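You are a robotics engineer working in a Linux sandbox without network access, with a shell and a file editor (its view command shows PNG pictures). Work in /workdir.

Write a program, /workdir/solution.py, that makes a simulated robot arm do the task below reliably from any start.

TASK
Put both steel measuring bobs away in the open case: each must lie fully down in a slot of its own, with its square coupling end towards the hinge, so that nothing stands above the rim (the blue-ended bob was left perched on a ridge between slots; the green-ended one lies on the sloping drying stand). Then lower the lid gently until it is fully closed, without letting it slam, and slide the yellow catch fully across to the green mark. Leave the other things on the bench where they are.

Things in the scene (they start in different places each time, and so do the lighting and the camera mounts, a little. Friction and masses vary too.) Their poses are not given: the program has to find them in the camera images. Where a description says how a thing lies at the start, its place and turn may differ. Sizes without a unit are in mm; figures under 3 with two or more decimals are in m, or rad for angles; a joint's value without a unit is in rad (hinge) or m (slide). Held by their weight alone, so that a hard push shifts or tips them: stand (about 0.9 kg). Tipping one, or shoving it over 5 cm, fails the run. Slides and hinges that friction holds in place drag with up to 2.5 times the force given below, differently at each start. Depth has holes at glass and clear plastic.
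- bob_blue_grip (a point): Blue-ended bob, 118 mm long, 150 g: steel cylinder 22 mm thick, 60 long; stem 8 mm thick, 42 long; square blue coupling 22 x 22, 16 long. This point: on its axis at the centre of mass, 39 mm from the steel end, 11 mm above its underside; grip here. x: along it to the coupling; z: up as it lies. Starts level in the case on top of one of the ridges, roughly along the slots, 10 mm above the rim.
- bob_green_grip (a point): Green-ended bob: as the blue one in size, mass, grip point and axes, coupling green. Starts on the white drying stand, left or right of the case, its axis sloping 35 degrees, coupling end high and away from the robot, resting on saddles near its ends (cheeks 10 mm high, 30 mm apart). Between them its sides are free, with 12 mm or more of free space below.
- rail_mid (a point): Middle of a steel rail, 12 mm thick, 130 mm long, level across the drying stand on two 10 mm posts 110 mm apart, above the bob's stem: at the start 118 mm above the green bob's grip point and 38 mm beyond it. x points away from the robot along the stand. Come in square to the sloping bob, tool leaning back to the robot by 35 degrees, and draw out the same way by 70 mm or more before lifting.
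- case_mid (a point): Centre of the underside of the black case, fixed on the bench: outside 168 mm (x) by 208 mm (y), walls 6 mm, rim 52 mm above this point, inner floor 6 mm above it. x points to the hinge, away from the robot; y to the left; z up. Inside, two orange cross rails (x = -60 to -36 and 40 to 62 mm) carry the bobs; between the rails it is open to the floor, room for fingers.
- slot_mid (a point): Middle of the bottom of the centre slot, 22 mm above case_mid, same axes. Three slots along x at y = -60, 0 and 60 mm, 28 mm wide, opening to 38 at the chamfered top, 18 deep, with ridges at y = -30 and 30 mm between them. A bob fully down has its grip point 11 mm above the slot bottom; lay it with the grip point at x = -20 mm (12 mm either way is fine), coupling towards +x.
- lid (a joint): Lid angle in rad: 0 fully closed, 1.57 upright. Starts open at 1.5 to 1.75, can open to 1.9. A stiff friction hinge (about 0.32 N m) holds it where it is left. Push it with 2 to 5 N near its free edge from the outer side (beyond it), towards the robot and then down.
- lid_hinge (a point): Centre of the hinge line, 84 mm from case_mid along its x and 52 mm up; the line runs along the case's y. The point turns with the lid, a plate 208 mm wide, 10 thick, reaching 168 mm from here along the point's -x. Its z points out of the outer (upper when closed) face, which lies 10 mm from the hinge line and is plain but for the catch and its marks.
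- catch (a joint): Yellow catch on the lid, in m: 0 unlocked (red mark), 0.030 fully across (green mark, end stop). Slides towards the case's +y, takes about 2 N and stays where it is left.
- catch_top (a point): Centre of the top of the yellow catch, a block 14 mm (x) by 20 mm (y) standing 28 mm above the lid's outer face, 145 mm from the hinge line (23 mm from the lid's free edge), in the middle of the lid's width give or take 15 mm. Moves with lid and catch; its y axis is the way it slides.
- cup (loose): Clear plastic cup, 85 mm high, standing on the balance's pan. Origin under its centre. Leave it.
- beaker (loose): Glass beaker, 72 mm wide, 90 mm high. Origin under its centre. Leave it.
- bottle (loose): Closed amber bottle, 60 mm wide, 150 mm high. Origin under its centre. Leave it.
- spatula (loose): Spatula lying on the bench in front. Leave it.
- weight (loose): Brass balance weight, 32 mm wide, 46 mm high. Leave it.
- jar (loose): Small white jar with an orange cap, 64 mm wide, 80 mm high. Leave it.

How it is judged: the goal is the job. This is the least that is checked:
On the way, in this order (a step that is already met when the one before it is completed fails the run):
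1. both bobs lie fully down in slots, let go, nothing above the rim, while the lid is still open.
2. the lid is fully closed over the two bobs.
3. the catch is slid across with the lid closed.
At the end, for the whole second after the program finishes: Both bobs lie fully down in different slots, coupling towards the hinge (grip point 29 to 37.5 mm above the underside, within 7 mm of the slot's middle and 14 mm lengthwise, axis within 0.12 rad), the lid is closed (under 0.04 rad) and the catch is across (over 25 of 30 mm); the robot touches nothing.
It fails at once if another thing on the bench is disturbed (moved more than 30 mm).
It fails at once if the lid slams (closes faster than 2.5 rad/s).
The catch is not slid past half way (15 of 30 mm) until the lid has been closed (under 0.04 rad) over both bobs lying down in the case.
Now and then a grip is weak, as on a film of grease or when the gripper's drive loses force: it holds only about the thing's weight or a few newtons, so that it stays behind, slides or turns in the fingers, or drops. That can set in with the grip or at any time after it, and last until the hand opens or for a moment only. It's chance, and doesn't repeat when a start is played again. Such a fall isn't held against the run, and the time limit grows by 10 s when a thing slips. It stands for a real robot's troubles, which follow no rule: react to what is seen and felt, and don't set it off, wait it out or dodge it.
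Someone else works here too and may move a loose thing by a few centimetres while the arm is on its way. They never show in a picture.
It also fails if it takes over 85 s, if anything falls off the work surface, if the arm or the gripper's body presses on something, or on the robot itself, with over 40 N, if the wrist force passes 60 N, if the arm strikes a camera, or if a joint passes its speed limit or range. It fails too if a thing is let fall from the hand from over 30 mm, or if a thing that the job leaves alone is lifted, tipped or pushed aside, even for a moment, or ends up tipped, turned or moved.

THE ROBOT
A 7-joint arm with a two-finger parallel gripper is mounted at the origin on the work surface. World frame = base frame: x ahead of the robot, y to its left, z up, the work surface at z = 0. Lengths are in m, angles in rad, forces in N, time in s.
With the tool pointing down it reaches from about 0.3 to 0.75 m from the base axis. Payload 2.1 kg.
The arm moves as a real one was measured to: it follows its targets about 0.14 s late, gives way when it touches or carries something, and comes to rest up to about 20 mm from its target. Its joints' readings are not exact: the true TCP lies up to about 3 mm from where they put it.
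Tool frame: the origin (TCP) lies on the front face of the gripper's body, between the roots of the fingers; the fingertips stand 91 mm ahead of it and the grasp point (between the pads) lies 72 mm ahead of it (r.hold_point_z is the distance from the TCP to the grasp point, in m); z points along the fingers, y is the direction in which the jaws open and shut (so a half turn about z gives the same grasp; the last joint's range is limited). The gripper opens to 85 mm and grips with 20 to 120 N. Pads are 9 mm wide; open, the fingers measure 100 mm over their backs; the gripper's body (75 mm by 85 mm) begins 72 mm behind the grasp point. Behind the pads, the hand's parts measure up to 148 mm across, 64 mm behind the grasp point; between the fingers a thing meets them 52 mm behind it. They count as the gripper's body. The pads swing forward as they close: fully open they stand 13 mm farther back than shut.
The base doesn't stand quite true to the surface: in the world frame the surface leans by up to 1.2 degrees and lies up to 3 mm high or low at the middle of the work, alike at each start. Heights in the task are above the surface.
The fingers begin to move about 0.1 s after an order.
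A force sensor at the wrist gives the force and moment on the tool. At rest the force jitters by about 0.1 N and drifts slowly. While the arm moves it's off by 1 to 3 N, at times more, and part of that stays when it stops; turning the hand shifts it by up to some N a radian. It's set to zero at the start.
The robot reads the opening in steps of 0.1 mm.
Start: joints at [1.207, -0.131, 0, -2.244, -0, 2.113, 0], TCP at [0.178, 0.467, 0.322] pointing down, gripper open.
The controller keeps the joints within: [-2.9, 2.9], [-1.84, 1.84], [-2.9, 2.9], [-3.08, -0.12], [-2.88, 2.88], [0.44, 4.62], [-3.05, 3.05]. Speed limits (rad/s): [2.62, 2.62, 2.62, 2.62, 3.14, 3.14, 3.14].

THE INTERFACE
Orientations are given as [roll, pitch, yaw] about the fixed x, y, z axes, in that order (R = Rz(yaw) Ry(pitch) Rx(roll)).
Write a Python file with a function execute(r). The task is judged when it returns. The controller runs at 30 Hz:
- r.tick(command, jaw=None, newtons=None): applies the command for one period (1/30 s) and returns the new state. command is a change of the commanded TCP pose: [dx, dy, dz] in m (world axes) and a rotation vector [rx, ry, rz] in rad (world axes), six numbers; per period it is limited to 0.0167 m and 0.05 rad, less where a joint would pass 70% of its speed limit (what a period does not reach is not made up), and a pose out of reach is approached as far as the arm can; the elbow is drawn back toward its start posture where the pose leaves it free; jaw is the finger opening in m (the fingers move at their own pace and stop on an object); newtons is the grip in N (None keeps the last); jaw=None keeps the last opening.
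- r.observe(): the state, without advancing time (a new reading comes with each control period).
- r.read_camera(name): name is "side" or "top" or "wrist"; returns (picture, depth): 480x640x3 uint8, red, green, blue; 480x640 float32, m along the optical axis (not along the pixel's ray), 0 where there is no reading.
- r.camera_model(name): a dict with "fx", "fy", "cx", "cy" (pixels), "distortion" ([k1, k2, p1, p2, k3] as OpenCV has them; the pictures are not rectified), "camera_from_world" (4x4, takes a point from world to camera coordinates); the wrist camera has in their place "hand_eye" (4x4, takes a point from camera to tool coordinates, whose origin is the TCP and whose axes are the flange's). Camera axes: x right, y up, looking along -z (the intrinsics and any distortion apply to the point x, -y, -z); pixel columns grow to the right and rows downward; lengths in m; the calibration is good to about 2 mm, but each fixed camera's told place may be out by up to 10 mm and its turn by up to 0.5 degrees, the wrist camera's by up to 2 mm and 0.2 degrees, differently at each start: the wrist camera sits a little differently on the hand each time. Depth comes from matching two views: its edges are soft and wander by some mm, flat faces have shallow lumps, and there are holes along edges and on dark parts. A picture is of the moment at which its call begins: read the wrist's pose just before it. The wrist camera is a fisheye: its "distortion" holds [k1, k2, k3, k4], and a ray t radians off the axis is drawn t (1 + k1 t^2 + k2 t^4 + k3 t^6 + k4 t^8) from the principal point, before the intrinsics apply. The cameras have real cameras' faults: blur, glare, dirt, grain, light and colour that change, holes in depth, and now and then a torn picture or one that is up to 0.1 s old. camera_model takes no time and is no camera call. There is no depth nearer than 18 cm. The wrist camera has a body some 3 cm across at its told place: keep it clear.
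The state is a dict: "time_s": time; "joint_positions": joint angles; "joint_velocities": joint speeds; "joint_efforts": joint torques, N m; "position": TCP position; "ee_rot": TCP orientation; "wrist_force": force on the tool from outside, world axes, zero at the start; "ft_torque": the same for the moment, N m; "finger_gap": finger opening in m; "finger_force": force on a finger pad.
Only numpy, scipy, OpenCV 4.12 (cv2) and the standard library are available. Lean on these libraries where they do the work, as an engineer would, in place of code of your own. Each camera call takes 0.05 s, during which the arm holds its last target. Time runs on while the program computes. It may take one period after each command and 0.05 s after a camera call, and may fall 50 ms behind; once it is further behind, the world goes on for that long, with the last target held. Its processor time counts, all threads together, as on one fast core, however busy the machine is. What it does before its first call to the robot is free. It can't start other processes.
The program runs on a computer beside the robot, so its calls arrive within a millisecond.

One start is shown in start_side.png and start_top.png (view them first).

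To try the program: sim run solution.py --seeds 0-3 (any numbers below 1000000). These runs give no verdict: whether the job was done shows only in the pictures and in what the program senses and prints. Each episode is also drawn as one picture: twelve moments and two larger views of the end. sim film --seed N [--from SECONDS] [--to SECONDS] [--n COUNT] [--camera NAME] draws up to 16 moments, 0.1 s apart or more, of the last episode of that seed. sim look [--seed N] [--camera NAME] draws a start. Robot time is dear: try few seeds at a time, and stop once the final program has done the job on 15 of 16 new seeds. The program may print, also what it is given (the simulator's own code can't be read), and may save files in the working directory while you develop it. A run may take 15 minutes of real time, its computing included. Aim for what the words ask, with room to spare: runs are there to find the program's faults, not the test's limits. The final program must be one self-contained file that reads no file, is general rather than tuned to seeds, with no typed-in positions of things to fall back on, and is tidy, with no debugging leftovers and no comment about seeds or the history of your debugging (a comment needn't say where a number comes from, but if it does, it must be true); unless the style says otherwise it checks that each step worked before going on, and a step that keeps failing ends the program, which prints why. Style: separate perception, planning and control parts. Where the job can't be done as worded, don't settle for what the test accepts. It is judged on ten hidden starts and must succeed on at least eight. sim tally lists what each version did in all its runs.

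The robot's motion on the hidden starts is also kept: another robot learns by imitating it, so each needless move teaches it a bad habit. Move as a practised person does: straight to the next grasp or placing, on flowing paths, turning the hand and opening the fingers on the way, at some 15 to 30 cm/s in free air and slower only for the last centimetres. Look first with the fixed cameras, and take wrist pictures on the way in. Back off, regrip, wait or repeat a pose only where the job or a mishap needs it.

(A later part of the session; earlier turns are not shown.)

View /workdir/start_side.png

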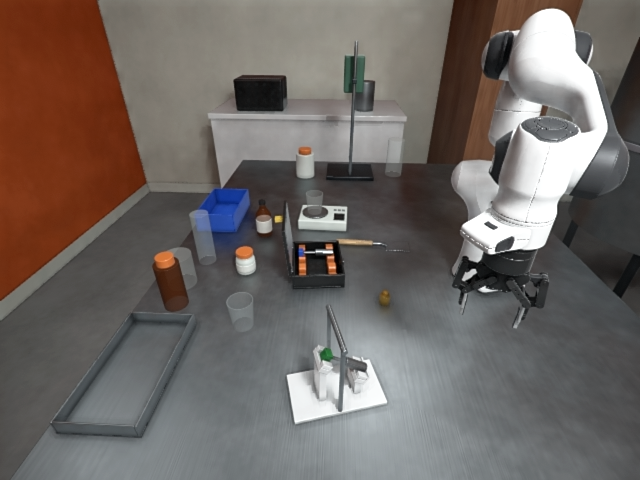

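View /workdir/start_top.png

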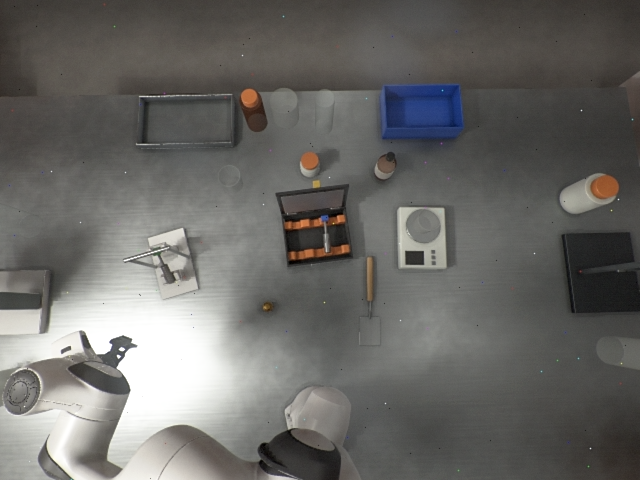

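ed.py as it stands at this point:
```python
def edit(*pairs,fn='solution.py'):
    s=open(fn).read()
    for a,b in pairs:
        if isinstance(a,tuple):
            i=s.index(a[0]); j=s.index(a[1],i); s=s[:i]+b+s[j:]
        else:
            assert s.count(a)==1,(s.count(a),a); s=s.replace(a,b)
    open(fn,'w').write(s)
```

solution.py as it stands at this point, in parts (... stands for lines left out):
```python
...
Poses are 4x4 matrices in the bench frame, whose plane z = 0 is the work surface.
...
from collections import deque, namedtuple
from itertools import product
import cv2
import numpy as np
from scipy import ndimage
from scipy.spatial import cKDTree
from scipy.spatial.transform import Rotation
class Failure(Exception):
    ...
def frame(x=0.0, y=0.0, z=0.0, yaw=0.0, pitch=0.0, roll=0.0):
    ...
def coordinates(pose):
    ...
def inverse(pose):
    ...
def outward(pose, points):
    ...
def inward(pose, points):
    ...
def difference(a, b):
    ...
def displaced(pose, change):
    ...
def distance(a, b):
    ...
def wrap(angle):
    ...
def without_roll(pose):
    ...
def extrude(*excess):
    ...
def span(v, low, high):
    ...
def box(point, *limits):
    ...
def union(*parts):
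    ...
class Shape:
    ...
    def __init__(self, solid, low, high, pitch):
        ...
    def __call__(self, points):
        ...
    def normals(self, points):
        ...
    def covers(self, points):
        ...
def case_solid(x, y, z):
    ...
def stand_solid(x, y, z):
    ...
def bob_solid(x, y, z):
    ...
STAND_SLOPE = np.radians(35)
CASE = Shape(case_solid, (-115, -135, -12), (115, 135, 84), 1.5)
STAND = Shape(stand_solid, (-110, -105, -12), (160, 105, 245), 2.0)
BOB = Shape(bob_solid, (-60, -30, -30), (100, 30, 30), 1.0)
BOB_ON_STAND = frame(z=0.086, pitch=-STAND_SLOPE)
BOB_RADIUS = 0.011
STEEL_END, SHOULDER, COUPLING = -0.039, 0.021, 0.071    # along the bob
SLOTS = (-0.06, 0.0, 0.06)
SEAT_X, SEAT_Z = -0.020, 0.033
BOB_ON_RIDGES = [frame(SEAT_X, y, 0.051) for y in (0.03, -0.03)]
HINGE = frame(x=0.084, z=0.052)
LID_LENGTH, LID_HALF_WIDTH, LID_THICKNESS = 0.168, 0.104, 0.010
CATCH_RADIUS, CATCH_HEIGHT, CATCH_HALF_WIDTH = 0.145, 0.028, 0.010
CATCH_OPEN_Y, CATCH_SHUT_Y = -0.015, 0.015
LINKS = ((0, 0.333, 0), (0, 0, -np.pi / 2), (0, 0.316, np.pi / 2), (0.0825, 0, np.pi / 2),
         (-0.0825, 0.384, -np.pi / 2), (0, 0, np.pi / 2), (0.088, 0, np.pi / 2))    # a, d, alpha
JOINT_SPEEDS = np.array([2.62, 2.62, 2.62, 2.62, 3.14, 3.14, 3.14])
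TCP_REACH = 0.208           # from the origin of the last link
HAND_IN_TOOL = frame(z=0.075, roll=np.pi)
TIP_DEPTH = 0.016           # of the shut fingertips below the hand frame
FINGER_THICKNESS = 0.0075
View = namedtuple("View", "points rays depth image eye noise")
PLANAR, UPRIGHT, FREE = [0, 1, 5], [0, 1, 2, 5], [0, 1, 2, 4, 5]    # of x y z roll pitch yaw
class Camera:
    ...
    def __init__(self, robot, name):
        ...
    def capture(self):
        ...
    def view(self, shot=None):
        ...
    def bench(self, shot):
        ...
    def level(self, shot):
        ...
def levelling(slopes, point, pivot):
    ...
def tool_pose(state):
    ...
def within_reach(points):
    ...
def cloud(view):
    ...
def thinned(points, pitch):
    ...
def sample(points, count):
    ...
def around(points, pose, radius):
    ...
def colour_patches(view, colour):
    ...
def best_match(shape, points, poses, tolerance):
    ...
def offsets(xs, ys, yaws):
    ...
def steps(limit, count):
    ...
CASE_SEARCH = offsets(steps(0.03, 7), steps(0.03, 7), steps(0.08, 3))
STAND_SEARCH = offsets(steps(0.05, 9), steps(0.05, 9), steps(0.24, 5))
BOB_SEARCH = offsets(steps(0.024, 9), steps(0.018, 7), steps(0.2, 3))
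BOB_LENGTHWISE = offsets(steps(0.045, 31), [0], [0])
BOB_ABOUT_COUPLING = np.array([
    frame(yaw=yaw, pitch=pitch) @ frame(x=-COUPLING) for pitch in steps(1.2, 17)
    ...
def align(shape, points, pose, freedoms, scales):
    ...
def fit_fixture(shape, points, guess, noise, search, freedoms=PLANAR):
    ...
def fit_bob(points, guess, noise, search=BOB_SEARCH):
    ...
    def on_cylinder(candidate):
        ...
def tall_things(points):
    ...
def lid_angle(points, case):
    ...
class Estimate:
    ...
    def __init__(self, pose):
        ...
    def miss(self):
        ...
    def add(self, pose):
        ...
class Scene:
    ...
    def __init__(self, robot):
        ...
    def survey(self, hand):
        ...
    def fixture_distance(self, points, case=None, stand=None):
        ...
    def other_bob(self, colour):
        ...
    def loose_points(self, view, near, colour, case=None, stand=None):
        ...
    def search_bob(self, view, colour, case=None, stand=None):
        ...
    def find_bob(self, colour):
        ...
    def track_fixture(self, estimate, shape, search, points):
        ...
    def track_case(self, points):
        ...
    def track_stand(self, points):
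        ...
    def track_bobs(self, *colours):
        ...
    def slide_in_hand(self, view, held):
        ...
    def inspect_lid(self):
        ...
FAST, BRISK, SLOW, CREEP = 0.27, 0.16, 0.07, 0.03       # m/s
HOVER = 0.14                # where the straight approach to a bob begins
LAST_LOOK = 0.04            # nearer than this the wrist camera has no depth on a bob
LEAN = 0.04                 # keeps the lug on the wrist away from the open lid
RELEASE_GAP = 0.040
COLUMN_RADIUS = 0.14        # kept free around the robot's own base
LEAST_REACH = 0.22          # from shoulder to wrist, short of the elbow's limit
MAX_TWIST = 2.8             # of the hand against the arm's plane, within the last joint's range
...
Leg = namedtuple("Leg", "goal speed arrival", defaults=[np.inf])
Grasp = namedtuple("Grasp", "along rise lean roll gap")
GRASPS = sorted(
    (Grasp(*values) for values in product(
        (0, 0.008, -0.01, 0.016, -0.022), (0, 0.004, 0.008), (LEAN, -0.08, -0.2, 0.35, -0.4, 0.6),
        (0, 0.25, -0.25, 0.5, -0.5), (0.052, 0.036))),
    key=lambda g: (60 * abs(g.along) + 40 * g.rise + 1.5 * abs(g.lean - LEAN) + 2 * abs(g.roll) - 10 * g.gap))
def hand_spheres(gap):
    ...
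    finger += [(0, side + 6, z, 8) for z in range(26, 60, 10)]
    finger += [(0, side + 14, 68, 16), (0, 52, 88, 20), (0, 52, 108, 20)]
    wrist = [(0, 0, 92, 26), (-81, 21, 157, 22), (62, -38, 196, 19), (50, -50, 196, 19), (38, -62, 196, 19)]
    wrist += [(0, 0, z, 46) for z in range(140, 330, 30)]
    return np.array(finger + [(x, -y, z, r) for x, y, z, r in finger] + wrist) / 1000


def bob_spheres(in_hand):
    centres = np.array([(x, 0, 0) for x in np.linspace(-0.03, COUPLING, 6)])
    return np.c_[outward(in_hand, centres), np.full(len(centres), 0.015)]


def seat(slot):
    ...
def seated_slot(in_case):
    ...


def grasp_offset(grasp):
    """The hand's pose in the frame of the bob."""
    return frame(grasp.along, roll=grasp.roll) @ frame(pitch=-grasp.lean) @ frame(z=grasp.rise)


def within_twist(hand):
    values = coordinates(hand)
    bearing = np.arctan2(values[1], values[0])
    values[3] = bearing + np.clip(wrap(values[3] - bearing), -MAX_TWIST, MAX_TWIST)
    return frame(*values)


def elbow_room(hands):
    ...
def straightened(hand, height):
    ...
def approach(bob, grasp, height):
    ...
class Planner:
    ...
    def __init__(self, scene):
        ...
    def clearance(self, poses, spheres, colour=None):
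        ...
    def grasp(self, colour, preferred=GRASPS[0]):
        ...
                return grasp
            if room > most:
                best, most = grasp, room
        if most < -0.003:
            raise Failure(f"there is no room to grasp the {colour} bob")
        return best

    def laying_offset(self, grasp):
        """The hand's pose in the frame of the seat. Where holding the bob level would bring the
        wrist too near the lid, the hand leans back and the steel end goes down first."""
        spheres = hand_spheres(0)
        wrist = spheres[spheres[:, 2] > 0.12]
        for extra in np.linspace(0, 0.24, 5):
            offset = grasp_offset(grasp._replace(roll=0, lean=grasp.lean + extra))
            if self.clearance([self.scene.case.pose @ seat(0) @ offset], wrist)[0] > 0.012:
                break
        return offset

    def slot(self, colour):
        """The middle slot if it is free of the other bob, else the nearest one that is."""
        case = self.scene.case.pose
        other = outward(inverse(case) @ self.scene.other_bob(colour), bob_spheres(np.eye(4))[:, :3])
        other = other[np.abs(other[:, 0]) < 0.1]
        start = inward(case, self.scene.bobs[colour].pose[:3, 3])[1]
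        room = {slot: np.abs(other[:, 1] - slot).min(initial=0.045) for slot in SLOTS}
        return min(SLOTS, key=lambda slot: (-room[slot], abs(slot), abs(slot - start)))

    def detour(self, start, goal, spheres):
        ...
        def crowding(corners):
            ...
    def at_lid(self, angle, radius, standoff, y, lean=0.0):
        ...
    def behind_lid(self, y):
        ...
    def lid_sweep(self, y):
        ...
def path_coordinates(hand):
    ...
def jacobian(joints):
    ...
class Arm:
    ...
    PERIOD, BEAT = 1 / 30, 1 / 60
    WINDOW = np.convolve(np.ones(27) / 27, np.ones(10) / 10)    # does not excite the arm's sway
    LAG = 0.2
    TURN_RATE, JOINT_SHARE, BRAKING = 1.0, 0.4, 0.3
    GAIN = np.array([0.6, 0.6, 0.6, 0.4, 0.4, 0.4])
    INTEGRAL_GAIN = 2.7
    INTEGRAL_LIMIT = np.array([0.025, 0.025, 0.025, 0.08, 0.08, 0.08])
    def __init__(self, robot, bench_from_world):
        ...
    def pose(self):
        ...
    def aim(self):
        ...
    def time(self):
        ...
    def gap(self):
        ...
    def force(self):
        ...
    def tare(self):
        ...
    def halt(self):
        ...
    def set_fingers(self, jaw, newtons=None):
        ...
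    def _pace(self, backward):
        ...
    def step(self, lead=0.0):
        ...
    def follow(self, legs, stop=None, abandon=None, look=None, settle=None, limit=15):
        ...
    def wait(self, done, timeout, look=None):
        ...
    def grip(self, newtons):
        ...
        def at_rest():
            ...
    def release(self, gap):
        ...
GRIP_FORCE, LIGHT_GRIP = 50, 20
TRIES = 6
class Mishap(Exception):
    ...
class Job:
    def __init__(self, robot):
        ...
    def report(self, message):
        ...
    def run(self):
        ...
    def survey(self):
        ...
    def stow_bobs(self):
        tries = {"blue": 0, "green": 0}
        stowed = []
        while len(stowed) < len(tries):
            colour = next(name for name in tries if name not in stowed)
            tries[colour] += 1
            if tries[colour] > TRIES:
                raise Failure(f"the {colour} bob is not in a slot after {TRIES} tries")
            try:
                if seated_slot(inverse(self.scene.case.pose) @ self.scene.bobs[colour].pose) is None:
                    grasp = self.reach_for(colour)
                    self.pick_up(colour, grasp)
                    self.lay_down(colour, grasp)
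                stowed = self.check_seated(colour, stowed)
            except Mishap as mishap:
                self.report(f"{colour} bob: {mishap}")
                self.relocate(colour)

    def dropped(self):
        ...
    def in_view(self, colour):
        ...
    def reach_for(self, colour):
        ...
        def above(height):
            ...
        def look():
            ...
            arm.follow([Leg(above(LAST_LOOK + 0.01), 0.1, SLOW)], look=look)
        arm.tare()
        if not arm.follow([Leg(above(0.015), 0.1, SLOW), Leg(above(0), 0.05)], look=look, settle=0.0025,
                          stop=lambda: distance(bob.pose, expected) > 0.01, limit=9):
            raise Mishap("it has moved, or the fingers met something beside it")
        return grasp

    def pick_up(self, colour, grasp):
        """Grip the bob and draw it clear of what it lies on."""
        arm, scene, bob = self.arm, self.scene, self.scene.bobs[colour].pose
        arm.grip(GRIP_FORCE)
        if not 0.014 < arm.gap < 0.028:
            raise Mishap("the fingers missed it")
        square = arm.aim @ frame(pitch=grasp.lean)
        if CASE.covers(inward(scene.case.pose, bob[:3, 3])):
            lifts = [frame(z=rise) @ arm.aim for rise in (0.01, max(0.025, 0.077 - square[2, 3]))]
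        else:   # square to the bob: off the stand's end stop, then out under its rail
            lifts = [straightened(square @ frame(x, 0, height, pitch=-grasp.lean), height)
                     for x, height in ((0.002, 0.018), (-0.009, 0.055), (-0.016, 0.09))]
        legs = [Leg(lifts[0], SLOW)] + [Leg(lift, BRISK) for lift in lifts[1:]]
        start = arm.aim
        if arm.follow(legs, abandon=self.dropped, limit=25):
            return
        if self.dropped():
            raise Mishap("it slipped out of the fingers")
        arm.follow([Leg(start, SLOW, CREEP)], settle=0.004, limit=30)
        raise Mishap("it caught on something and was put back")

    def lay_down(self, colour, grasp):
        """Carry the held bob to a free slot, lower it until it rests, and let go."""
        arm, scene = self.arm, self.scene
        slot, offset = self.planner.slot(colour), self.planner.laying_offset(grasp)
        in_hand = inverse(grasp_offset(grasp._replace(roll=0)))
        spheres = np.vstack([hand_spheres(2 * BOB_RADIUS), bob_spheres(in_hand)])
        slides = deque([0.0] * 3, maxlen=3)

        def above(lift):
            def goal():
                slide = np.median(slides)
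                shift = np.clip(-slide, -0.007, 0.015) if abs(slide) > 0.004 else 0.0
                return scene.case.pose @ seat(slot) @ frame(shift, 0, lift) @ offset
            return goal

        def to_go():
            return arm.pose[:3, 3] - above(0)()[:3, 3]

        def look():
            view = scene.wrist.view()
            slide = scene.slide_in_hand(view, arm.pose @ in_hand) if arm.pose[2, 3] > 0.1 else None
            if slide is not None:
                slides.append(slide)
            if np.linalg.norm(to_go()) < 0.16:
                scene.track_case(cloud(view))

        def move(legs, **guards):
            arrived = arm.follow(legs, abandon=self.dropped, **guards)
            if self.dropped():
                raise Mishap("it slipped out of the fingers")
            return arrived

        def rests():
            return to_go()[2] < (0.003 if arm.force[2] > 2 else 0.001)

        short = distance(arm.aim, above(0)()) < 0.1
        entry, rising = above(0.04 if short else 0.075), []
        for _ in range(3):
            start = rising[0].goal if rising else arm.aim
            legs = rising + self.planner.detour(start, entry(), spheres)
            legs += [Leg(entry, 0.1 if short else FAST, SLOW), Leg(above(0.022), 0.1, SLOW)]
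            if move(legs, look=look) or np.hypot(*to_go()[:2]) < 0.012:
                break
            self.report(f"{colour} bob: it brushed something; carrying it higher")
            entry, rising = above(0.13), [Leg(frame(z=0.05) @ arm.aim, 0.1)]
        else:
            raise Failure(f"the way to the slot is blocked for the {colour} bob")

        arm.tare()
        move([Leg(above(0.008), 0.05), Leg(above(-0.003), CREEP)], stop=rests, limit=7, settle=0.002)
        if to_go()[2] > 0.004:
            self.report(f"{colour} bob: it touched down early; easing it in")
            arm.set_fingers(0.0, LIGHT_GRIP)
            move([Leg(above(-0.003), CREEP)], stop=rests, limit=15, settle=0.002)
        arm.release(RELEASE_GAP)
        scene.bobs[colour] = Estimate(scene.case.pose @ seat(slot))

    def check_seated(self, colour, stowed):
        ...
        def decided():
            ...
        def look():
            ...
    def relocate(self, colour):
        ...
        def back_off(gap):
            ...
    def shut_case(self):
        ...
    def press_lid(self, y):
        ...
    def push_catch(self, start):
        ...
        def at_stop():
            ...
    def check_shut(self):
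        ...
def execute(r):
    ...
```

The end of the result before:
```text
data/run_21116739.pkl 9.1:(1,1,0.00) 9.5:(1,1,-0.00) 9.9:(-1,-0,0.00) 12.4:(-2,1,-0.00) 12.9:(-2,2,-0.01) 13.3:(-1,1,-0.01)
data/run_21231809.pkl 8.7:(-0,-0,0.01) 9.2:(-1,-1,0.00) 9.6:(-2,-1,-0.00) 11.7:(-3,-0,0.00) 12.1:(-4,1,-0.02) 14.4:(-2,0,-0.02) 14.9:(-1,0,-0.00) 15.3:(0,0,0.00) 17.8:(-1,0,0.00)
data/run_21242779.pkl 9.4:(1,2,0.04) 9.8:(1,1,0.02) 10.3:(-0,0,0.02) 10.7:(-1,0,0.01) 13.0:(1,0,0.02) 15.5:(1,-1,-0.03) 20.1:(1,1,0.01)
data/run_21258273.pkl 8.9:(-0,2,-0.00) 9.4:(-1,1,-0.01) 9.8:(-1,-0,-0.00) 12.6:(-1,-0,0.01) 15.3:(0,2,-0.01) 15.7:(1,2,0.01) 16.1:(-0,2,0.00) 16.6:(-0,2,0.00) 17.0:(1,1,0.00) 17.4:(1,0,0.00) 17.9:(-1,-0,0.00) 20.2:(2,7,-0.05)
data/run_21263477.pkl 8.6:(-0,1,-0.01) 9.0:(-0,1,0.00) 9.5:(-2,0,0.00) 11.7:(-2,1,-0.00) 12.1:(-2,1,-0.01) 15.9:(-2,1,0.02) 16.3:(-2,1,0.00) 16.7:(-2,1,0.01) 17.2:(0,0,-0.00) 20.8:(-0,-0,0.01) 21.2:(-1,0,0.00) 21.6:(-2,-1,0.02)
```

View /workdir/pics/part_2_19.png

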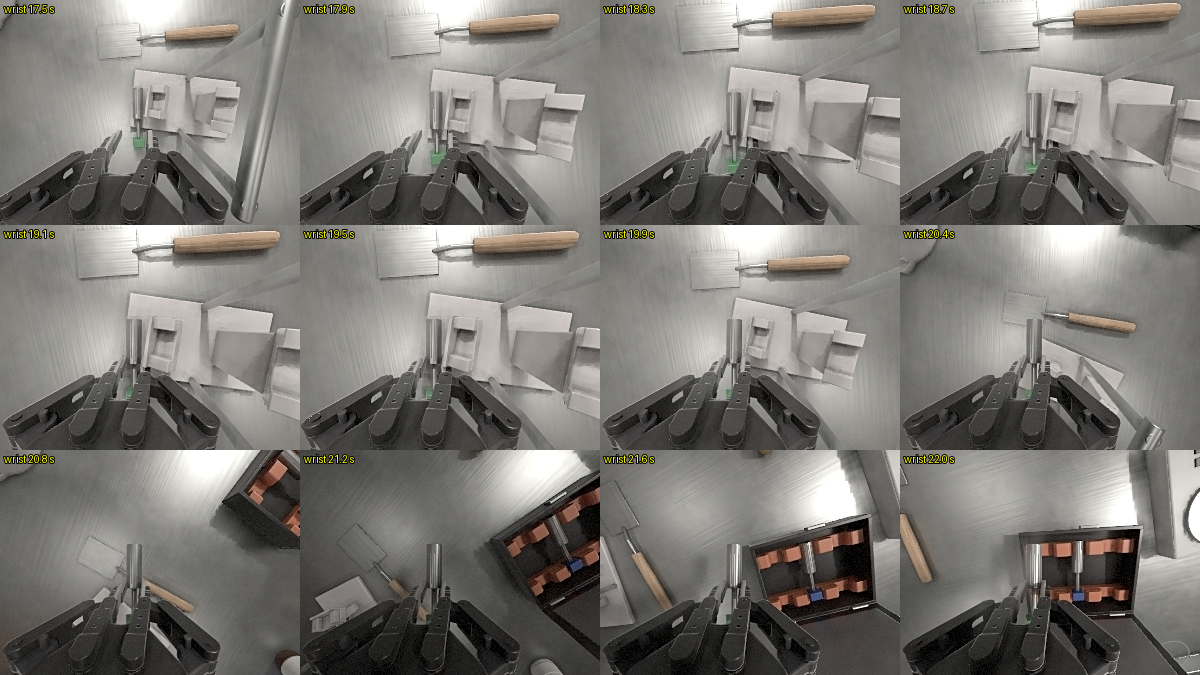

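```bash
cd /workdir; cat > e14.py <<'E'
from ed import edit
edit(
(('    def pick_up(self','        start = arm.aim\n        if arm.follow(legs, abandon'),'''    def pick_up(self, colour, grasp):
        """Grip the bob and draw it clear of what it lies on."""
        arm = self.arm
        arm.grip(GRIP_FORCE)
        if not 0.014 < arm.gap < 0.028:
            raise Mishap("the fingers missed it")
'''),
('if arm.follow(legs, abandon=self.dropped, limit=25):','if arm.follow(self.planner.lift(start, grasp), abandon=self.dropped, limit=25):'),
('self.pick_up(colour, grasp)','self.pick_up(grasp)'),('def pick_up(self, colour, grasp)','def pick_up(self, grasp)'),
('''    def laying_offset(self''','''    def lift(self, hand, grasp):
        """Legs that take a gripped bob clear: straight up in the case; elsewhere square to the bob,
        off the stand's end stop and out under its rail, sidestepping anything that overhangs."""
        if CASE.covers(inward(self.scene.case.pose, hand[:3, 3])):
            return [Leg(frame(z=0.01) @ hand, SLOW), Leg(frame(z=max(0.025, 0.077 - hand[2, 3])) @ hand, BRISK)]
        square, spheres = hand @ frame(pitch=grasp.lean), loaded_spheres(grasp)

        def out(side, height):
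            x = np.interp(height, (0.018, 0.055, 0.09), (0.002, -0.009, -0.016))
            return straightened(square @ frame(x, side, height, pitch=-grasp.lean), height)

        def room(side):
            poses = [out(side, height) for height in (0.03, 0.045, 0.06, 0.09)]
            return min(0.008, self.clearance(poses, spheres).min()) - 0.2 * abs(side)

        side = max((0, 0.016, -0.016), key=room)
        return [Leg(out(side, 0.018), SLOW), Leg(out(side, 0.055), BRISK), Leg(out(side, 0.09), BRISK)]

    def laying_offset(self'''),
(('def bob_spheres','def seat('),''),
('''def within_twist''','''def loaded_spheres(grasp):
    """The spheres of the hand together with those of a bob in this grasp."""
    centres = inward(grasp_offset(grasp), BOB_SPINE)
    return np.vstack([hand_spheres(2 * BOB_RADIUS), np.c_[centres, np.full(len(centres), 0.014)]])


def within_twist'''),
('bob_spheres(np.eye(4))[:, :3]','BOB_SPINE'),
('SLOTS = (','BOB_SPINE = np.linspace((-0.03, 0, 0), (COUPLING, 0, 0), 6)\nSLOTS = ('),
('''        in_hand = inverse(grasp_offset(grasp._replace(roll=0)))
        spheres = np.vstack([hand_spheres(2 * BOB_RADIUS), bob_spheres(in_hand)])
''','''        in_hand = inverse(grasp_offset(grasp._replace(roll=0)))
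'''),('entry(), spheres)','entry(), loaded_spheres(grasp))'),
)
E
python e14.py; cat > t5.py <<'E'
import pickle,glob,numpy as np,solution as S
from scipy.spatial import cKDTree
for f in sorted(glob.glob('data/run_2*')):
    d=pickle.load(open(f,'rb')); sc=S.Scene.__new__(S.Scene); sc.case=S.Estimate(d['case']); sc.stand=S.Estimate(d['stand']); sc.lid=d['lid']; sc.floor=0; sc.clutter=cKDTree([[2,2,2]]); P=S.Planner(sc)
    def side(H,g): return round(S.inward(H,P.lift(H,g)[0].goal[:3,3])[1],3)
    print([float(side(d['stand']@S.BOB_ON_STAND@S.frame(0,y,0)@S.grasp_offset(g),g)) for y in(-.005,0,.005) for g in (S.GRASPS[0],S.GRASPS[0]._replace(lean=-.2))],end=' ')
    if '21258273' in f: print('\n->',side(d['stand']@S.frame(-.05,-.033,.029,-1.435,.198),S.Grasp(.016,.008,-.2,0,.036)))
E
python t5.py; OMP_NUM_THREADS=1 python off.py all | cut -c1-70; cat solution.py
```

```text
[-0.0, -0.0, -0.0, -0.0, -0.0, -0.0] [-0.0, -0.0, -0.0, -0.0, -0.0, -0.0] [0.0, 0.0, 0.0, 0.0, 0.0, 0.0] [-0.0, -0.0, -0.0, -0.0, -0.0, -0.0] [0.0, 0.0, 0.0, 0.0, 0.0, 0.0] [0.0, 0.0, 0.0, 0.0, 0.0, 0.0] [-0.0, -0.0, -0.0, -0.0, -0.0, -0.0] [-0.0, -0.0, -0.0, -0.0, -0.0, -0.0] [0.0, 0.0, 0.0, 0.0, 0.0, 0.0] [0.0, 0.0, 0.0, 0.0, 0.0, 0.0] [0.0, 0.0, 0.0, 0.0, 0.0, 0.0] [0.0, 0.0, 0.0, 0.0, 0.0, 0.0] [0.0, -0.0, 0.0, -0.0, 0.0, -0.0] [0.0, 0.0, 0.0, 0.0, 0.0, 0.0] [0.0, 0.0, 0.0, 0.0, 0.0, 0.0] [0.0, 0.0, 0.0, 0.0, 0.0, 0.0] 
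-> -0.016
[0.0, 0.0, 0.0, 0.0, 0.0, 0.0] 0 {'T': 24.4, 'dev': 8.9, 'lowmax': 8.3, 'lowrms': 2.1} 0.04 [-0.29 -0
1 {'T': 23.0, 'dev': 9.4, 'lowmax': 6.6, 'lowrms': 2.1} 0.04 [ 0.12 -0
2 {'T': 23.2, 'dev': 9.6, 'lowmax': 8.5, 'lowrms': 2.3} 0.04 [-0.45 -0
3 {'T': 24.5, 'dev': 11.4, 'lowmax': 9.0, 'lowrms': 2.5} 0.04 [-0.4  -
4 {'T': 24.1, 'dev': 10.1, 'lowmax': 9.5, 'lowrms': 2.4} 0.04 [-0.26 -
5 {'T': 24.6, 'dev': 14.0, 'lowmax': 11.4, 'lowrms': 2.5} 0.04 [-0.94 
6 {'T': 24.4, 'dev': 8.5, 'lowmax': 7.1, 'lowrms': 2.4} 0.04 [-0.55 -0
7 {'T': 24.1, 'dev': 12.9, 'lowmax': 8.5, 'lowrms': 2.2} 0.04 [-0.13 -
8 {'T': 23.1, 'dev': 12.9, 'lowmax': 7.8, 'lowrms': 2.2} 0.04 [ 0.2  -
9 {'T': 24.4, 'dev': 10.6, 'lowmax': 9.5, 'lowrms': 2.3} 0.04 [-0.03 -
10 {'T': 22.9, 'dev': 12.8, 'lowmax': 7.1, 'lowrms': 2.2} 0.04 [-0.05 
11 {'T': 25.3, 'dev': 13.0, 'lowmax': 8.3, 'lowrms': 2.3} 0.04 [-0.21 
"""Put two measuring bobs away in their case, close the lid and slide the catch.

Parts: geometry and shapes, perception, planning, control, and the task itself.
Poses are 4x4 matrices in the bench frame, whose plane z = 0 is the work surface.
The hand frame lies between the pads, with z towards the wrist and x away from
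the wrist camera, so that in a square grasp it coincides with the bob's frame.
"""
from collections import deque, namedtuple
from itertools import product

import cv2
import numpy as np
from scipy import ndimage
from scipy.spatial import cKDTree
from scipy.spatial.transform import Rotation


class Failure(Exception):
    """A step cannot be completed; the message says why."""


# =============================================================================
# Geometry and shapes
# =============================================================================

def frame(x=0.0, y=0.0, z=0.0, yaw=0.0, pitch=0.0, roll=0.0):
    pose = np.eye(4)
    pose[:3, :3] = Rotation.from_euler("ZYX", [yaw, pitch, roll]).as_matrix()
    pose[:3, 3] = x, y, z
    return pose


def coordinates(pose):
    """The arguments of frame() that give this pose."""
    return np.r_[pose[:3, 3], Rotation.from_matrix(pose[:3, :3]).as_euler("ZYX")]


def inverse(pose):
    return np.linalg.inv(pose)


def outward(pose, points):
    return points @ pose[:3, :3].T + pose[:3, 3]


def inward(pose, points):
    return (points - pose[:3, 3]) @ pose[:3, :3]


def difference(a, b):
    """Shift and rotation vector that take pose b to pose a."""
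    return np.r_[a[:3, 3] - b[:3, 3], Rotation.from_matrix(a[:3, :3] @ b[:3, :3].T).as_rotvec()]


def displaced(pose, change):
    moved = pose.copy()
    moved[:3, 3] += change[:3]
    moved[:3, :3] = Rotation.from_rotvec(change[3:]).as_matrix() @ pose[:3, :3]
    return moved


def distance(a, b):
    return np.linalg.norm(a[:3, 3] - b[:3, 3])


def wrap(angle):
    return (angle + np.pi) % (2 * np.pi) - np.pi


def without_roll(pose):
    return frame(*coordinates(pose)[:5])


def extrude(*excess):
    """Signed distance to the overlap of orthogonal slabs, from the distance to each."""
    excess = np.broadcast_arrays(*excess)
    outside = np.sqrt(sum(np.maximum(e, 0) ** 2 for e in excess))
    return outside + np.minimum(np.maximum.reduce(excess), 0)


def span(v, low, high):
    return np.maximum(low - v, v - high)


def box(point, *limits):
    return extrude(*(span(v, *limit) for v, limit in zip(point, limits)))


def union(*parts):
    return np.minimum.reduce(np.broadcast_arrays(*parts))


class Shape:
    """Signed distance to a solid, tabulated from a function of x, y, z in mm."""

    def __init__(self, solid, low, high, pitch):
        axes = [np.arange(a, b + pitch, pitch, dtype=np.float32) for a, b in zip(low, high)]
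        self.table = solid(*np.meshgrid(*axes, indexing="ij", sparse=True)) / 1000
        self.low, self.high, self.pitch = np.array(low) / 1000, np.array(high) / 1000, pitch / 1000
        self.slopes = np.stack(np.gradient(self.table, self.pitch), axis=-1)

    def __call__(self, points):
        inside = np.clip(points, self.low, self.high)
        cells = np.moveaxis((inside - self.low) / self.pitch, -1, 0)
        tabulated = ndimage.map_coordinates(self.table, cells, order=1, mode="nearest")
        return tabulated + np.sqrt(((points - inside) ** 2).sum(-1))

    def normals(self, points):
        cells = np.rint((np.clip(points, self.low, self.high) - self.low) / self.pitch).astype(int)
        return self.slopes[tuple(cells.T)]

    def covers(self, points):
        return ((points > self.low) & (points < self.high)).all(-1)


def case_solid(x, y, z):
    shell = np.maximum(box((x, y, z), (-84, 84), (-104, 104), (-20, 52)),
                       -box((x, y, z), (-78, 78), (-98, 98), (6, 200)))
    along = np.minimum(span(x, -60, -36), span(x, 40, 62))
    off_ridge = np.abs(np.abs(np.abs(y) - 60) - 30)
    ridge = np.maximum(extrude(off_ridge - 16, z - 40), (off_ridge - 11 + z - 40) / np.sqrt(2))
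    rails = extrude(along, np.minimum(ridge, z - 22), np.abs(y) - 100)
    return union(shell, rails)


def stand_solid(x, y, z):
    """The origin is on the bench, under the grip point of the bob on the saddles."""
    side = np.abs(y)
    cos, sin = np.cos(STAND_SLOPE), np.sin(STAND_SLOPE)
    sloping = (x * cos + (z - 86) * sin, side, (z - 86) * cos - x * sin)
    return union(box((x, side, z), (-70, 140), (-60, 60), (-20, 10)),
                 extrude(np.hypot(x - 38, side - 55) - 5, z - 204),
                 extrude(np.hypot(x - 38, z - 204) - 6, side - 65),
                 box((x, side, z), (-17, 5), (-22, 22), (0, 52)),
                 box((x, side, z), (65, 87), (-22, 22), (0, 108)),
                 box(sloping, (-45, -39), (-27, 27), (-25, 3)),
                 box(sloping, (-39, -17), (-27, 27), (-25, -11)),
                 box(sloping, (-39, -17), (15, 27), (-25, -1)),
                 box(sloping, (62, 80), (-27, 27), (-25, -11)),
                 box(sloping, (62, 80), (15, 27), (-25, -1)))


def bob_solid(x, y, z):
    radius = np.hypot(y, z)
    return union(extrude(radius - 11, span(x, -39, 21)),
                 extrude(radius - 4, span(x, 0, 70)),
                 box((x, y, z), (63, 79), (-11, 11), (-11, 11)))


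STAND_SLOPE = np.radians(35)
CASE = Shape(case_solid, (-115, -135, -12), (115, 135, 84), 1.5)
STAND = Shape(stand_solid, (-110, -105, -12), (160, 105, 245), 2.0)
BOB = Shape(bob_solid, (-60, -30, -30), (100, 30, 30), 1.0)

BOB_ON_STAND = frame(z=0.086, pitch=-STAND_SLOPE)
BOB_RADIUS = 0.011
STEEL_END, SHOULDER, COUPLING = -0.039, 0.021, 0.071    # along the bob
BOB_SPINE = np.linspace((-0.03, 0, 0), (COUPLING, 0, 0), 6)
SLOTS = (-0.06, 0.0, 0.06)
SEAT_X, SEAT_Z = -0.020, 0.033
BOB_ON_RIDGES = [frame(SEAT_X, y, 0.051) for y in (0.03, -0.03)]
HINGE = frame(x=0.084, z=0.052)
LID_LENGTH, LID_HALF_WIDTH, LID_THICKNESS = 0.168, 0.104, 0.010
CATCH_RADIUS, CATCH_HEIGHT, CATCH_HALF_WIDTH = 0.145, 0.028, 0.010
CATCH_OPEN_Y, CATCH_SHUT_Y = -0.015, 0.015

LINKS = ((0, 0.333, 0), (0, 0, -np.pi / 2), (0, 0.316, np.pi / 2), (0.0825, 0, np.pi / 2),
         (-0.0825, 0.384, -np.pi / 2), (0, 0, np.pi / 2), (0.088, 0, np.pi / 2))    # a, d, alpha
JOINT_SPEEDS = np.array([2.62, 2.62, 2.62, 2.62, 3.14, 3.14, 3.14])
TCP_REACH = 0.208           # from the origin of the last link
HAND_IN_TOOL = frame(z=0.075, roll=np.pi)
TIP_DEPTH = 0.016           # of the shut fingertips below the hand frame
FINGER_THICKNESS = 0.0075


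# =============================================================================
# Perception
# =============================================================================

View = namedtuple("View", "points rays depth image eye noise")
PLANAR, UPRIGHT, FREE = [0, 1, 5], [0, 1, 2, 5], [0, 1, 2, 4, 5]    # of x y z roll pitch yaw


class Camera:
    """Turns a camera's pictures into points and rays in the bench frame."""

    def __init__(self, robot, name):
        self.robot, self.name = robot, name
        model = robot.camera_model(name)
        self.on_wrist = "hand_eye" in model
        self.mount = model["hand_eye"] if self.on_wrist else inverse(model["camera_from_world"])
        self.stride = 2 if self.on_wrist else 1
        self.noise = 0.0015 if self.on_wrist else 0.003
        self.correction = np.eye(4)     # from the told world frame to the bench frame
        pixels = np.stack(np.meshgrid(np.arange(0.0, 640, self.stride),
                                      np.arange(0.0, 480, self.stride)), axis=-1)
        matrix = np.array([[model["fx"], 0, model["cx"]], [0, model["fy"], model["cy"]], [0, 0, 1]])
        undistort = cv2.fisheye.undistortPoints if self.on_wrist else cv2.undistortPoints
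        plain = undistort(pixels.reshape(-1, 1, 2), matrix, np.array(model["distortion"], float))
        plain = plain.reshape(pixels.shape)
        self.rays = np.dstack([plain[..., 0], -plain[..., 1], -np.ones(plain.shape[:2])])

    def capture(self):
        carrier = tool_pose(self.robot.observe()) if self.on_wrist else np.eye(4)
        image, depth = self.robot.read_camera(self.name)
        cut = np.s_[::self.stride, ::self.stride]
        return carrier @ self.mount, cv2.medianBlur(image, 3)[cut], depth[cut]

    def view(self, shot=None):
        pose, image, depth = shot or self.capture()
        pose = self.correction @ pose
        rays = self.rays @ pose[:3, :3].T
        return View(rays * depth[..., None] + pose[:3, 3], rays, depth, image, pose[:3, 3], self.noise)

    def bench(self, shot):
        """The bench as a shot shows it: its slopes in x and y, and a point on it."""
        view = self.view(shot)
        points = view.points[::4, ::4][view.depth[::4, ::4] > 0]
        points = points[within_reach(points) & (np.abs(points[:, 2]) < 0.06)]
        if len(points) < 200:
            raise Failure(f"the {self.name} camera does not see the bench")
        basis = np.c_[points[:, :2], np.ones(len(points))]
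        plane = np.array([0, 0, np.median(points[:, 2])])
        for tolerance in (0.02, 0.01, 0.005, 0.004):
            near = np.abs(basis @ plane - points[:, 2]) < tolerance
            plane = np.linalg.lstsq(basis[near], points[near, 2], rcond=None)[0]
        return plane[:2], points[near].mean(0)

    def level(self, shot):
        """Turn the camera about its own centre and lift it until it sees the bench at z = 0."""
        self.correction = levelling(*self.bench(shot), (self.correction @ shot[0])[:3, 3]) @ self.correction


def levelling(slopes, point, pivot):
    """The turn about a pivot, and the lift, that bring a plane through a point to z = 0."""
    change = frame(pitch=slopes[0], roll=-slopes[1])
    change[:3, 3] = pivot - change[:3, :3] @ pivot
    change[2, 3] -= outward(change, point)[2]
    return change


def tool_pose(state):
    return frame(*state["position"], *state["ee_rot"][::-1])


def within_reach(points):
    radius = np.hypot(points[..., 0], points[..., 1])
    return (points[..., 0] > 0.1) & (radius > 0.25) & (radius < 0.85)


def cloud(view):
    return view.points[view.depth > 0]


def thinned(points, pitch):
    cells = np.floor(points / pitch).astype(np.int64) @ np.array([1 << 40, 1 << 20, 1])
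    return points[np.unique(cells, return_index=True)[1]]


def sample(points, count):
    return points[np.linspace(0, len(points) - 1, min(count, len(points))).astype(int)]


def around(points, pose, radius):
    return points[((points - pose[:3, 3]) ** 2).sum(1) < radius ** 2]


def colour_patches(view, colour):
    """Masks of the largest patches of a colour, the largest first."""
    pixels = view.image.astype(np.float32) + 4
    grey = np.median(pixels[::8, ::8].reshape(-1, 3), axis=0)
    red, green, blue = np.moveaxis(pixels * (grey.mean() / grey), -1, 0)
    if colour == "blue":
        mask = (blue > 1.35 * red) & (blue > 1.2 * green) & (blue > red + 10)
    elif colour == "green":
        mask = (green > 1.17 * red) & (green > 1.1 * blue) & (green > red + 7)
    else:
        mask = (red > 1.3 * blue) & (green > 1.3 * blue) & (green > 0.68 * red) & (green > blue + 20)
    _, labels, stats, _ = cv2.connectedComponentsWithStats(mask.astype(np.uint8))
    areas = stats[1:, cv2.CC_STAT_AREA]
    return [labels == i + 1 for i in np.argsort(-areas)[:6] if areas[i] >= 5]


def best_match(shape, points, poses, tolerance):
    """Of a stack of poses, the one at which most points lie on the shape, and their share."""
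    local = (points - poses[:, None, :3, 3]) @ poses[:, :3, :3]
    scores = np.maximum(0, 1 - (shape(local) / tolerance) ** 2).mean(1)
    return poses[scores.argmax()], scores.max()


def offsets(xs, ys, yaws):
    return np.array([frame(x, y, yaw=yaw) for x, y, yaw in product(xs, ys, yaws)])


def steps(limit, count):
    return sorted(np.linspace(-limit, limit, count), key=abs)


CASE_SEARCH = offsets(steps(0.03, 7), steps(0.03, 7), steps(0.08, 3))
STAND_SEARCH = offsets(steps(0.05, 9), steps(0.05, 9), steps(0.24, 5))
BOB_SEARCH = offsets(steps(0.024, 9), steps(0.018, 7), steps(0.2, 3))
BOB_LENGTHWISE = offsets(steps(0.045, 31), [0], [0])
BOB_ABOUT_COUPLING = np.array([
    frame(yaw=yaw, pitch=pitch) @ frame(x=-COUPLING) for pitch in steps(1.2, 17)
    for yaw in np.linspace(-np.pi, np.pi, 48, endpoint=False)])


def align(shape, points, pose, freedoms, scales):
    """Robust Gauss-Newton fit of a shape's pose to points, one step per outlier scale."""
    damping = np.diag(np.array([1, 1, 1, 1e-3, 1e-3, 1e-3])[freedoms]) * 0.002 * len(points)
    for scale in scales:
        local = inward(pose, points)
        gaps, normals = shape(local), shape.normals(local)
        jacobian = np.c_[normals, np.cross(local, normals)][:, freedoms]
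        weighted = jacobian.T / (1 + (gaps / scale) ** 2) ** 2
        change = np.zeros(6)
        change[freedoms] = np.linalg.solve(weighted @ jacobian + damping, weighted @ gaps)
        pose = pose @ displaced(np.eye(4), change)
    return pose


def fit_fixture(shape, points, guess, noise, search, freedoms=PLANAR):
    """Pose of the case or the stand near a guess, and how many points bear it out."""
    points = around(points, guess, 0.26)
    points = thinned(points[points[:, 2] > 0.006], 0.004)
    if search is not None:
        raised = points[(points[:, 2] > 0.02) & (points[:, 2] < shape.high[2] - 0.02)]
        raised = around(raised, guess @ frame(z=shape.high[2] / 2), 0.17)
        if len(raised) < 30:
            return guess, 0
        guess = best_match(shape, sample(raised, 250), guess @ search, 0.012)[0]
    points = sample(points[shape.covers(inward(guess, points))], 1500)
< truncated lines 347-946 >
...nted = displaced(target, self.GAIN * error + self.integral)

        change = difference(wanted @ inverse(HAND_IN_TOOL), self.command)
        joint_share = backward @ difference(wanted, self.command @ HAND_IN_TOOL) / (JOINT_SPEEDS * self.PERIOD)
        change /= max(1, np.linalg.norm(change[:3]) / 0.0165, np.linalg.norm(change[3:]) / 0.049,
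                      np.abs(joint_share).max() / 0.64)
        self.command = displaced(self.command, change)
        self.state = self.robot.tick(change, self.jaw, self.newtons)
        self.forces.append(self.state["wrist_force"])

    def follow(self, legs, stop=None, abandon=None, look=None, settle=None, limit=15):
        """Run down the legs, calling look() every few periods. Returns False if cut short: halted
        when stop() is true or the force passes `limit`, coasting when abandon() is true. Without
        `settle` it returns while the hand is on its way, so that the next move blends in; with
        it, once the hand is that near the end."""
        self.legs = deque(legs)
        waited = 0
        while self.legs or (settle and waited < 45 and (waited < 15 or distance(self.pose, self.aim) > settle)):
            waited += not self.legs
            looking = look is not None and self.time > self.next_look
            self.step(0.025 if looking else 0.0)
            if (stop and stop()) or np.linalg.norm(self.force) > limit:
                self.halt()
                return False
            if abandon and abandon():
                self.legs.clear()
                return False
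            if looking:
                self.next_look = self.time + 0.17
                look()
        return True

    def wait(self, done, timeout, look=None):
        """Hold on until done() is true; returns whether it came true in time."""
        deadline = self.time + timeout
        while not done() and self.time < deadline:
            self.step()
            if look:
                look()
                self.step()
        return done()

    def grip(self, newtons):
        """Shut the fingers until they press or come to rest."""
        self.set_fingers(0.0, newtons)
        opening, gaps = self.gap, deque(maxlen=3)

        def at_rest():
            gaps.append(self.gap)
            return self.gap < opening - 0.003 and len(gaps) == 3 and np.ptp(gaps) < 0.0004

        self.wait(at_rest, 1.5)

    def release(self, gap):
        """Open the fingers to at least this gap, and hold still until they are on their way."""
        opened = min(self.gap + 0.004, gap - 0.002)
        self.set_fingers(max(gap, self.jaw))
        self.wait(lambda: self.gap > opened, 1.0)


# =============================================================================
# The task
# =============================================================================

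GRIP_FORCE, LIGHT_GRIP = 50, 20
TRIES = 6


class Mishap(Exception):
    """A try at stowing a bob has gone wrong, and can be made again."""


class Job:
    def __init__(self, robot):
        self.scene = Scene(robot)
        self.planner = Planner(self.scene)
        self.arm = Arm(robot, self.scene.bench_from_world)

    def report(self, message):
        print(f"{self.arm.time:5.1f} s  {message}")

    def run(self):
        self.survey()
        self.stow_bobs()
        self.shut_case()

    def survey(self):
        for tries_left in (2, 1, 0):
            try:
                self.scene.survey(self.arm.pose)
                return
            except Failure:
                if not tries_left:
                    raise

    # ---- the bobs

    def stow_bobs(self):
        tries = {"blue": 0, "green": 0}
        stowed = []
        while len(stowed) < len(tries):
            colour = next(name for name in tries if name not in stowed)
            tries[colour] += 1
            if tries[colour] > TRIES:
                raise Failure(f"the {colour} bob is not in a slot after {TRIES} tries")
            try:
                if seated_slot(inverse(self.scene.case.pose) @ self.scene.bobs[colour].pose) is None:
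                    grasp = self.reach_for(colour)
                    self.pick_up(grasp)
                    self.lay_down(colour, grasp)
                stowed = self.check_seated(colour, stowed)
            except Mishap as mishap:
                self.report(f"{colour} bob: {mishap}")
                self.relocate(colour)

    def dropped(self):
        return self.arm.gap < 0.002

    def in_view(self, colour):
        x, y, z = inward(self.arm.pose, self.scene.bobs[colour].pose[:3, 3])
        return LAST_LOOK < -z < 0.26 and np.hypot(x, y) < 0.1

    def reach_for(self, colour):
        """Bring the open fingers around a bob, steering by wrist pictures. Returns the grasp."""
        arm, bob = self.arm, self.scene.bobs[colour]
        grasp = self.planner.grasp(colour)
        bob.steady = False

        def above(height):
            return lambda: approach(bob.pose, grasp, height)

        def look():
            if self.in_view(colour):
                self.scene.track_bobs(colour)

        arm.set_fingers(grasp.gap)
        legs = [Leg(above(LAST_LOOK + 0.01), BRISK, 0.1)]
        if np.abs(difference(above(0.1)(), arm.aim) / ([0.04] * 3 + [0.4] * 3)).max() > 1:
            hover = above(HOVER)
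            legs[:0] = self.planner.detour(arm.aim, hover(), hand_spheres(grasp.gap)) + [Leg(hover, FAST, BRISK)]
        if not arm.follow(legs, look=look):
            raise Mishap("the hand met something on the way to it")
        if not arm.wait(lambda: bob.steady, 1.5, look):
            raise Mishap("it is not seen where it should be")

        grasp, expected = self.planner.grasp(colour, grasp), bob.pose
        arm.set_fingers(grasp.gap)
        if np.abs(difference(above(LAST_LOOK + 0.01)(), arm.aim) / ([0.008] * 3 + [0.1] * 3)).max() > 1:
            arm.follow([Leg(above(LAST_LOOK + 0.01), 0.1, SLOW)], look=look)
        arm.tare()
        if not arm.follow([Leg(above(0.015), 0.1, SLOW), Leg(above(0), 0.05)], look=look, settle=0.0025,
                          stop=lambda: distance(bob.pose, expected) > 0.01, limit=9):
            raise Mishap("it has moved, or the fingers met something beside it")
        return grasp

    def pick_up(self, grasp):
        """Grip the bob and draw it clear of what it lies on."""
        arm = self.arm
        arm.grip(GRIP_FORCE)
        if not 0.014 < arm.gap < 0.028:
            raise Mishap("the fingers missed it")
        start = arm.aim
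        if arm.follow(self.planner.lift(start, grasp), abandon=self.dropped, limit=25):
            return
        if self.dropped():
            raise Mishap("it slipped out of the fingers")
        arm.follow([Leg(start, SLOW, CREEP)], settle=0.004, limit=30)
        raise Mishap("it caught on something and was put back")

    def lay_down(self, colour, grasp):
        """Carry the held bob to a free slot, lower it until it rests, and let go."""
        arm, scene = self.arm, self.scene
        slot, offset = self.planner.slot(colour), self.planner.laying_offset(grasp)
        in_hand = inverse(grasp_offset(grasp._replace(roll=0)))
        slides = deque([0.0] * 3, maxlen=3)

        def above(lift):
            def goal():
                slide = np.median(slides)
                shift = np.clip(-slide, -0.007, 0.015) if abs(slide) > 0.004 else 0.0
                return scene.case.pose @ seat(slot) @ frame(shift, 0, lift) @ offset
            return goal

        def to_go():
            return arm.pose[:3, 3] - above(0)()[:3, 3]

        def look():
            view = scene.wrist.view()
            slide = scene.slide_in_hand(view, arm.pose @ in_hand) if arm.pose[2, 3] > 0.1 else None
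            if slide is not None:
                slides.append(slide)
            if np.linalg.norm(to_go()) < 0.16:
                scene.track_case(cloud(view))

        def move(legs, **guards):
            arrived = arm.follow(legs, abandon=self.dropped, **guards)
            if self.dropped():
                raise Mishap("it slipped out of the fingers")
            return arrived

        def rests():
            return to_go()[2] < (0.003 if arm.force[2] > 2 else 0.001)

        short = distance(arm.aim, above(0)()) < 0.1
        entry, rising = above(0.04 if short else 0.075), []
        for _ in range(3):
            start = rising[0].goal if rising else arm.aim
            legs = rising + self.planner.detour(start, entry(), loaded_spheres(grasp))
            legs += [Leg(entry, 0.1 if short else FAST, SLOW), Leg(above(0.022), 0.1, SLOW)]
            if move(legs, look=look) or np.hypot(*to_go()[:2]) < 0.012:
                break
            self.report(f"{colour} bob: it brushed something; carrying it higher")
            entry, rising = above(0.13), [Leg(frame(z=0.05) @ arm.aim, 0.1)]
        else:
            raise Failure(f"the way to the slot is blocked for the {colour} bob")

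        arm.tare()
        move([Leg(above(0.008), 0.05), Leg(above(-0.003), CREEP)], stop=rests, limit=7, settle=0.002)
        if to_go()[2] > 0.004:
            self.report(f"{colour} bob: it touched down early; easing it in")
            arm.set_fingers(0.0, LIGHT_GRIP)
            move([Leg(above(-0.003), CREEP)], stop=rests, limit=15, settle=0.002)
        arm.release(RELEASE_GAP)
        scene.bobs[colour] = Estimate(scene.case.pose @ seat(slot))

    def check_seated(self, colour, stowed):
        """Look at a bob in its slot, and at those stowed before, while rising from it.
        Returns the colours of the bobs that lie properly."""
        arm, bob = self.arm, self.scene.bobs[colour].pose
        if distance(arm.aim, bob) < 0.07:
            legs = [Leg(arm.aim @ frame(z=0.02), BRISK), Leg(arm.aim @ frame(z=0.125), 0.2)]
        else:
            lookout = bob @ frame(z=HOVER)
            legs = self.planner.detour(arm.aim, lookout, hand_spheres(RELEASE_GAP)) + [Leg(lookout, FAST)]
        verdicts = {name: [] for name in [colour] + stowed}

        def decided():
            return all(any(seen) or len(seen) >= 3 for seen in verdicts.values())

        def look():
            if self.in_view(colour) and not decided():
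                for seen, in_case in zip(verdicts.values(), self.scene.track_bobs(*verdicts)):
                    seen.append(None if in_case is None else seated_slot(in_case) is not None)

        arm.follow(legs, look=look, limit=25)
        arm.wait(decided, 1.5, look)
        if not any(verdicts[colour]):
            raise Mishap("it does not lie properly in its slot")
        self.report(f"{colour} bob: it lies in its slot")
        return [name for name, seen in verdicts.items() if any(seen) or False not in seen]

    def relocate(self, colour):
        """After a mishap, back off no farther than it takes to find the bob again."""
        arm, scene = self.arm, self.scene
        arm.release(RELEASE_GAP)
        scene.bobs[colour] = Estimate(scene.bobs[colour].pose)

        def back_off(gap):
            rise = gap + inward(arm.aim, scene.bobs[colour].pose[:3, 3])[2]
            arm.follow([Leg(arm.aim @ frame(z=max(0, rise)), 0.2)], settle=0.015, limit=30)

        if distance(arm.aim, scene.bobs[colour].pose) < 0.15:
            back_off(0.11)
            if any(scene.track_bobs(colour)[0] is not None for _ in range(2)):
                return
        arm.follow([Leg(arm.aim @ frame(z=np.clip(0.22 - arm.aim[2, 3], 0, 0.15)), 0.2)], settle=0.015)
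        if scene.find_bob(colour):
            return
        x, y = arm.aim[:2, 3] * 0.34 / np.hypot(*arm.aim[:2, 3])
        aside = frame(x, y, 0.3, np.arctan2(y, x), -0.2)
        legs = self.planner.detour(arm.aim, aside, hand_spheres(RELEASE_GAP)) + [Leg(aside, FAST)]
        arm.follow(legs, settle=0.015)
        if not scene.find_bob(colour):
            raise Failure(f"the {colour} bob cannot be found")

    # ---- the lid and the catch

    def shut_case(self):
        arm, planner = self.arm, self.planner
        beside = CATCH_OPEN_Y - 0.04
        arm.set_fingers(0.0, GRIP_FORCE)
        legs = planner.behind_lid(beside)
        if not arm.follow(planner.detour(arm.aim, legs[0].goal, hand_spheres(0)) + legs):
            raise Failure("the hand met something on the way to the lid")
        arm.tare()
        if not arm.follow(planner.lid_sweep(beside), limit=25):
            raise Failure("the lid is jammed")
        for tries_left in (2, 1, 0):
            self.press_lid(beside)
            self.push_catch(beside)
            if self.check_shut():
                return
            if tries_left:
                arm.follow([Leg(planner.at_lid(0, CATCH_RADIUS, 0.015, beside), BRISK, CREEP)])
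                arm.tare()
        raise Failure("the lid and the catch are not seen fully shut")

    def press_lid(self, y):
        """Push the lid down until it stops, and make sure that it has stopped on the rim."""
        arm = self.arm
        for newtons in (10, 18):
            arm.follow([Leg(self.planner.at_lid(0, CATCH_RADIUS, -0.012, y), CREEP)],
                       stop=lambda: arm.force[2] > newtons, settle=0.002, limit=25)
            standing = inward(self.planner.at_lid(0, CATCH_RADIUS, 0, y), arm.pose[:3, 3])[2]
            if standing < 0.0035:
                self.report("the lid is down")
                return
        raise Failure(f"the lid stops {1000 * standing:.0f} mm short of the rim")

    def push_catch(self, start):
        """Push the catch with the side of the shut fingers until it meets its end stop."""
        arm, case = self.arm, self.scene.case.pose
        end = CATCH_SHUT_Y - CATCH_HALF_WIDTH - FINGER_THICKNESS

        def at_stop():
            return inward(case, arm.pose[:3, 3])[1] > end - 0.003 and -arm.force @ case[:3, 1] > 7

        # The fingers sink a little as they push, so that their friction cannot lift the lid.
        path = ((0.014, start + 0.006, SLOW), (0.010, end - 0.004, SLOW), (0.007, end + 0.012, CREEP))
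        legs = [Leg(self.planner.at_lid(0, CATCH_RADIUS, standoff, y), speed) for standoff, y, speed in path]
        arm.follow(legs, stop=at_stop, settle=0.002, limit=20)

    def check_shut(self):
        """Draw the hand away and look at the lid and the catch."""
        arm, start = self.arm, self.arm.aim
        arm.follow([Leg(start @ frame(0, -0.016, 0.003), 0.1), Leg(start @ frame(0.015, -0.035, 0.1), 0.2)],
                   settle=0.004, limit=30)
        for _ in range(3):
            angle, catch = self.scene.inspect_lid()
            if angle is not None and catch is not None and angle < 0.035 and catch > CATCH_SHUT_Y - 0.003:
                self.report(f"done: lid at {angle:.3f} rad, catch {1000 * (catch - CATCH_OPEN_Y):.0f} mm across")
                return True
        self.report("the lid or the catch is not seen fully shut")
        return False


def execute(r):
    try:
        Job(r).run()
    except Failure as failure:
        print(f"stopped: {failure}")
```

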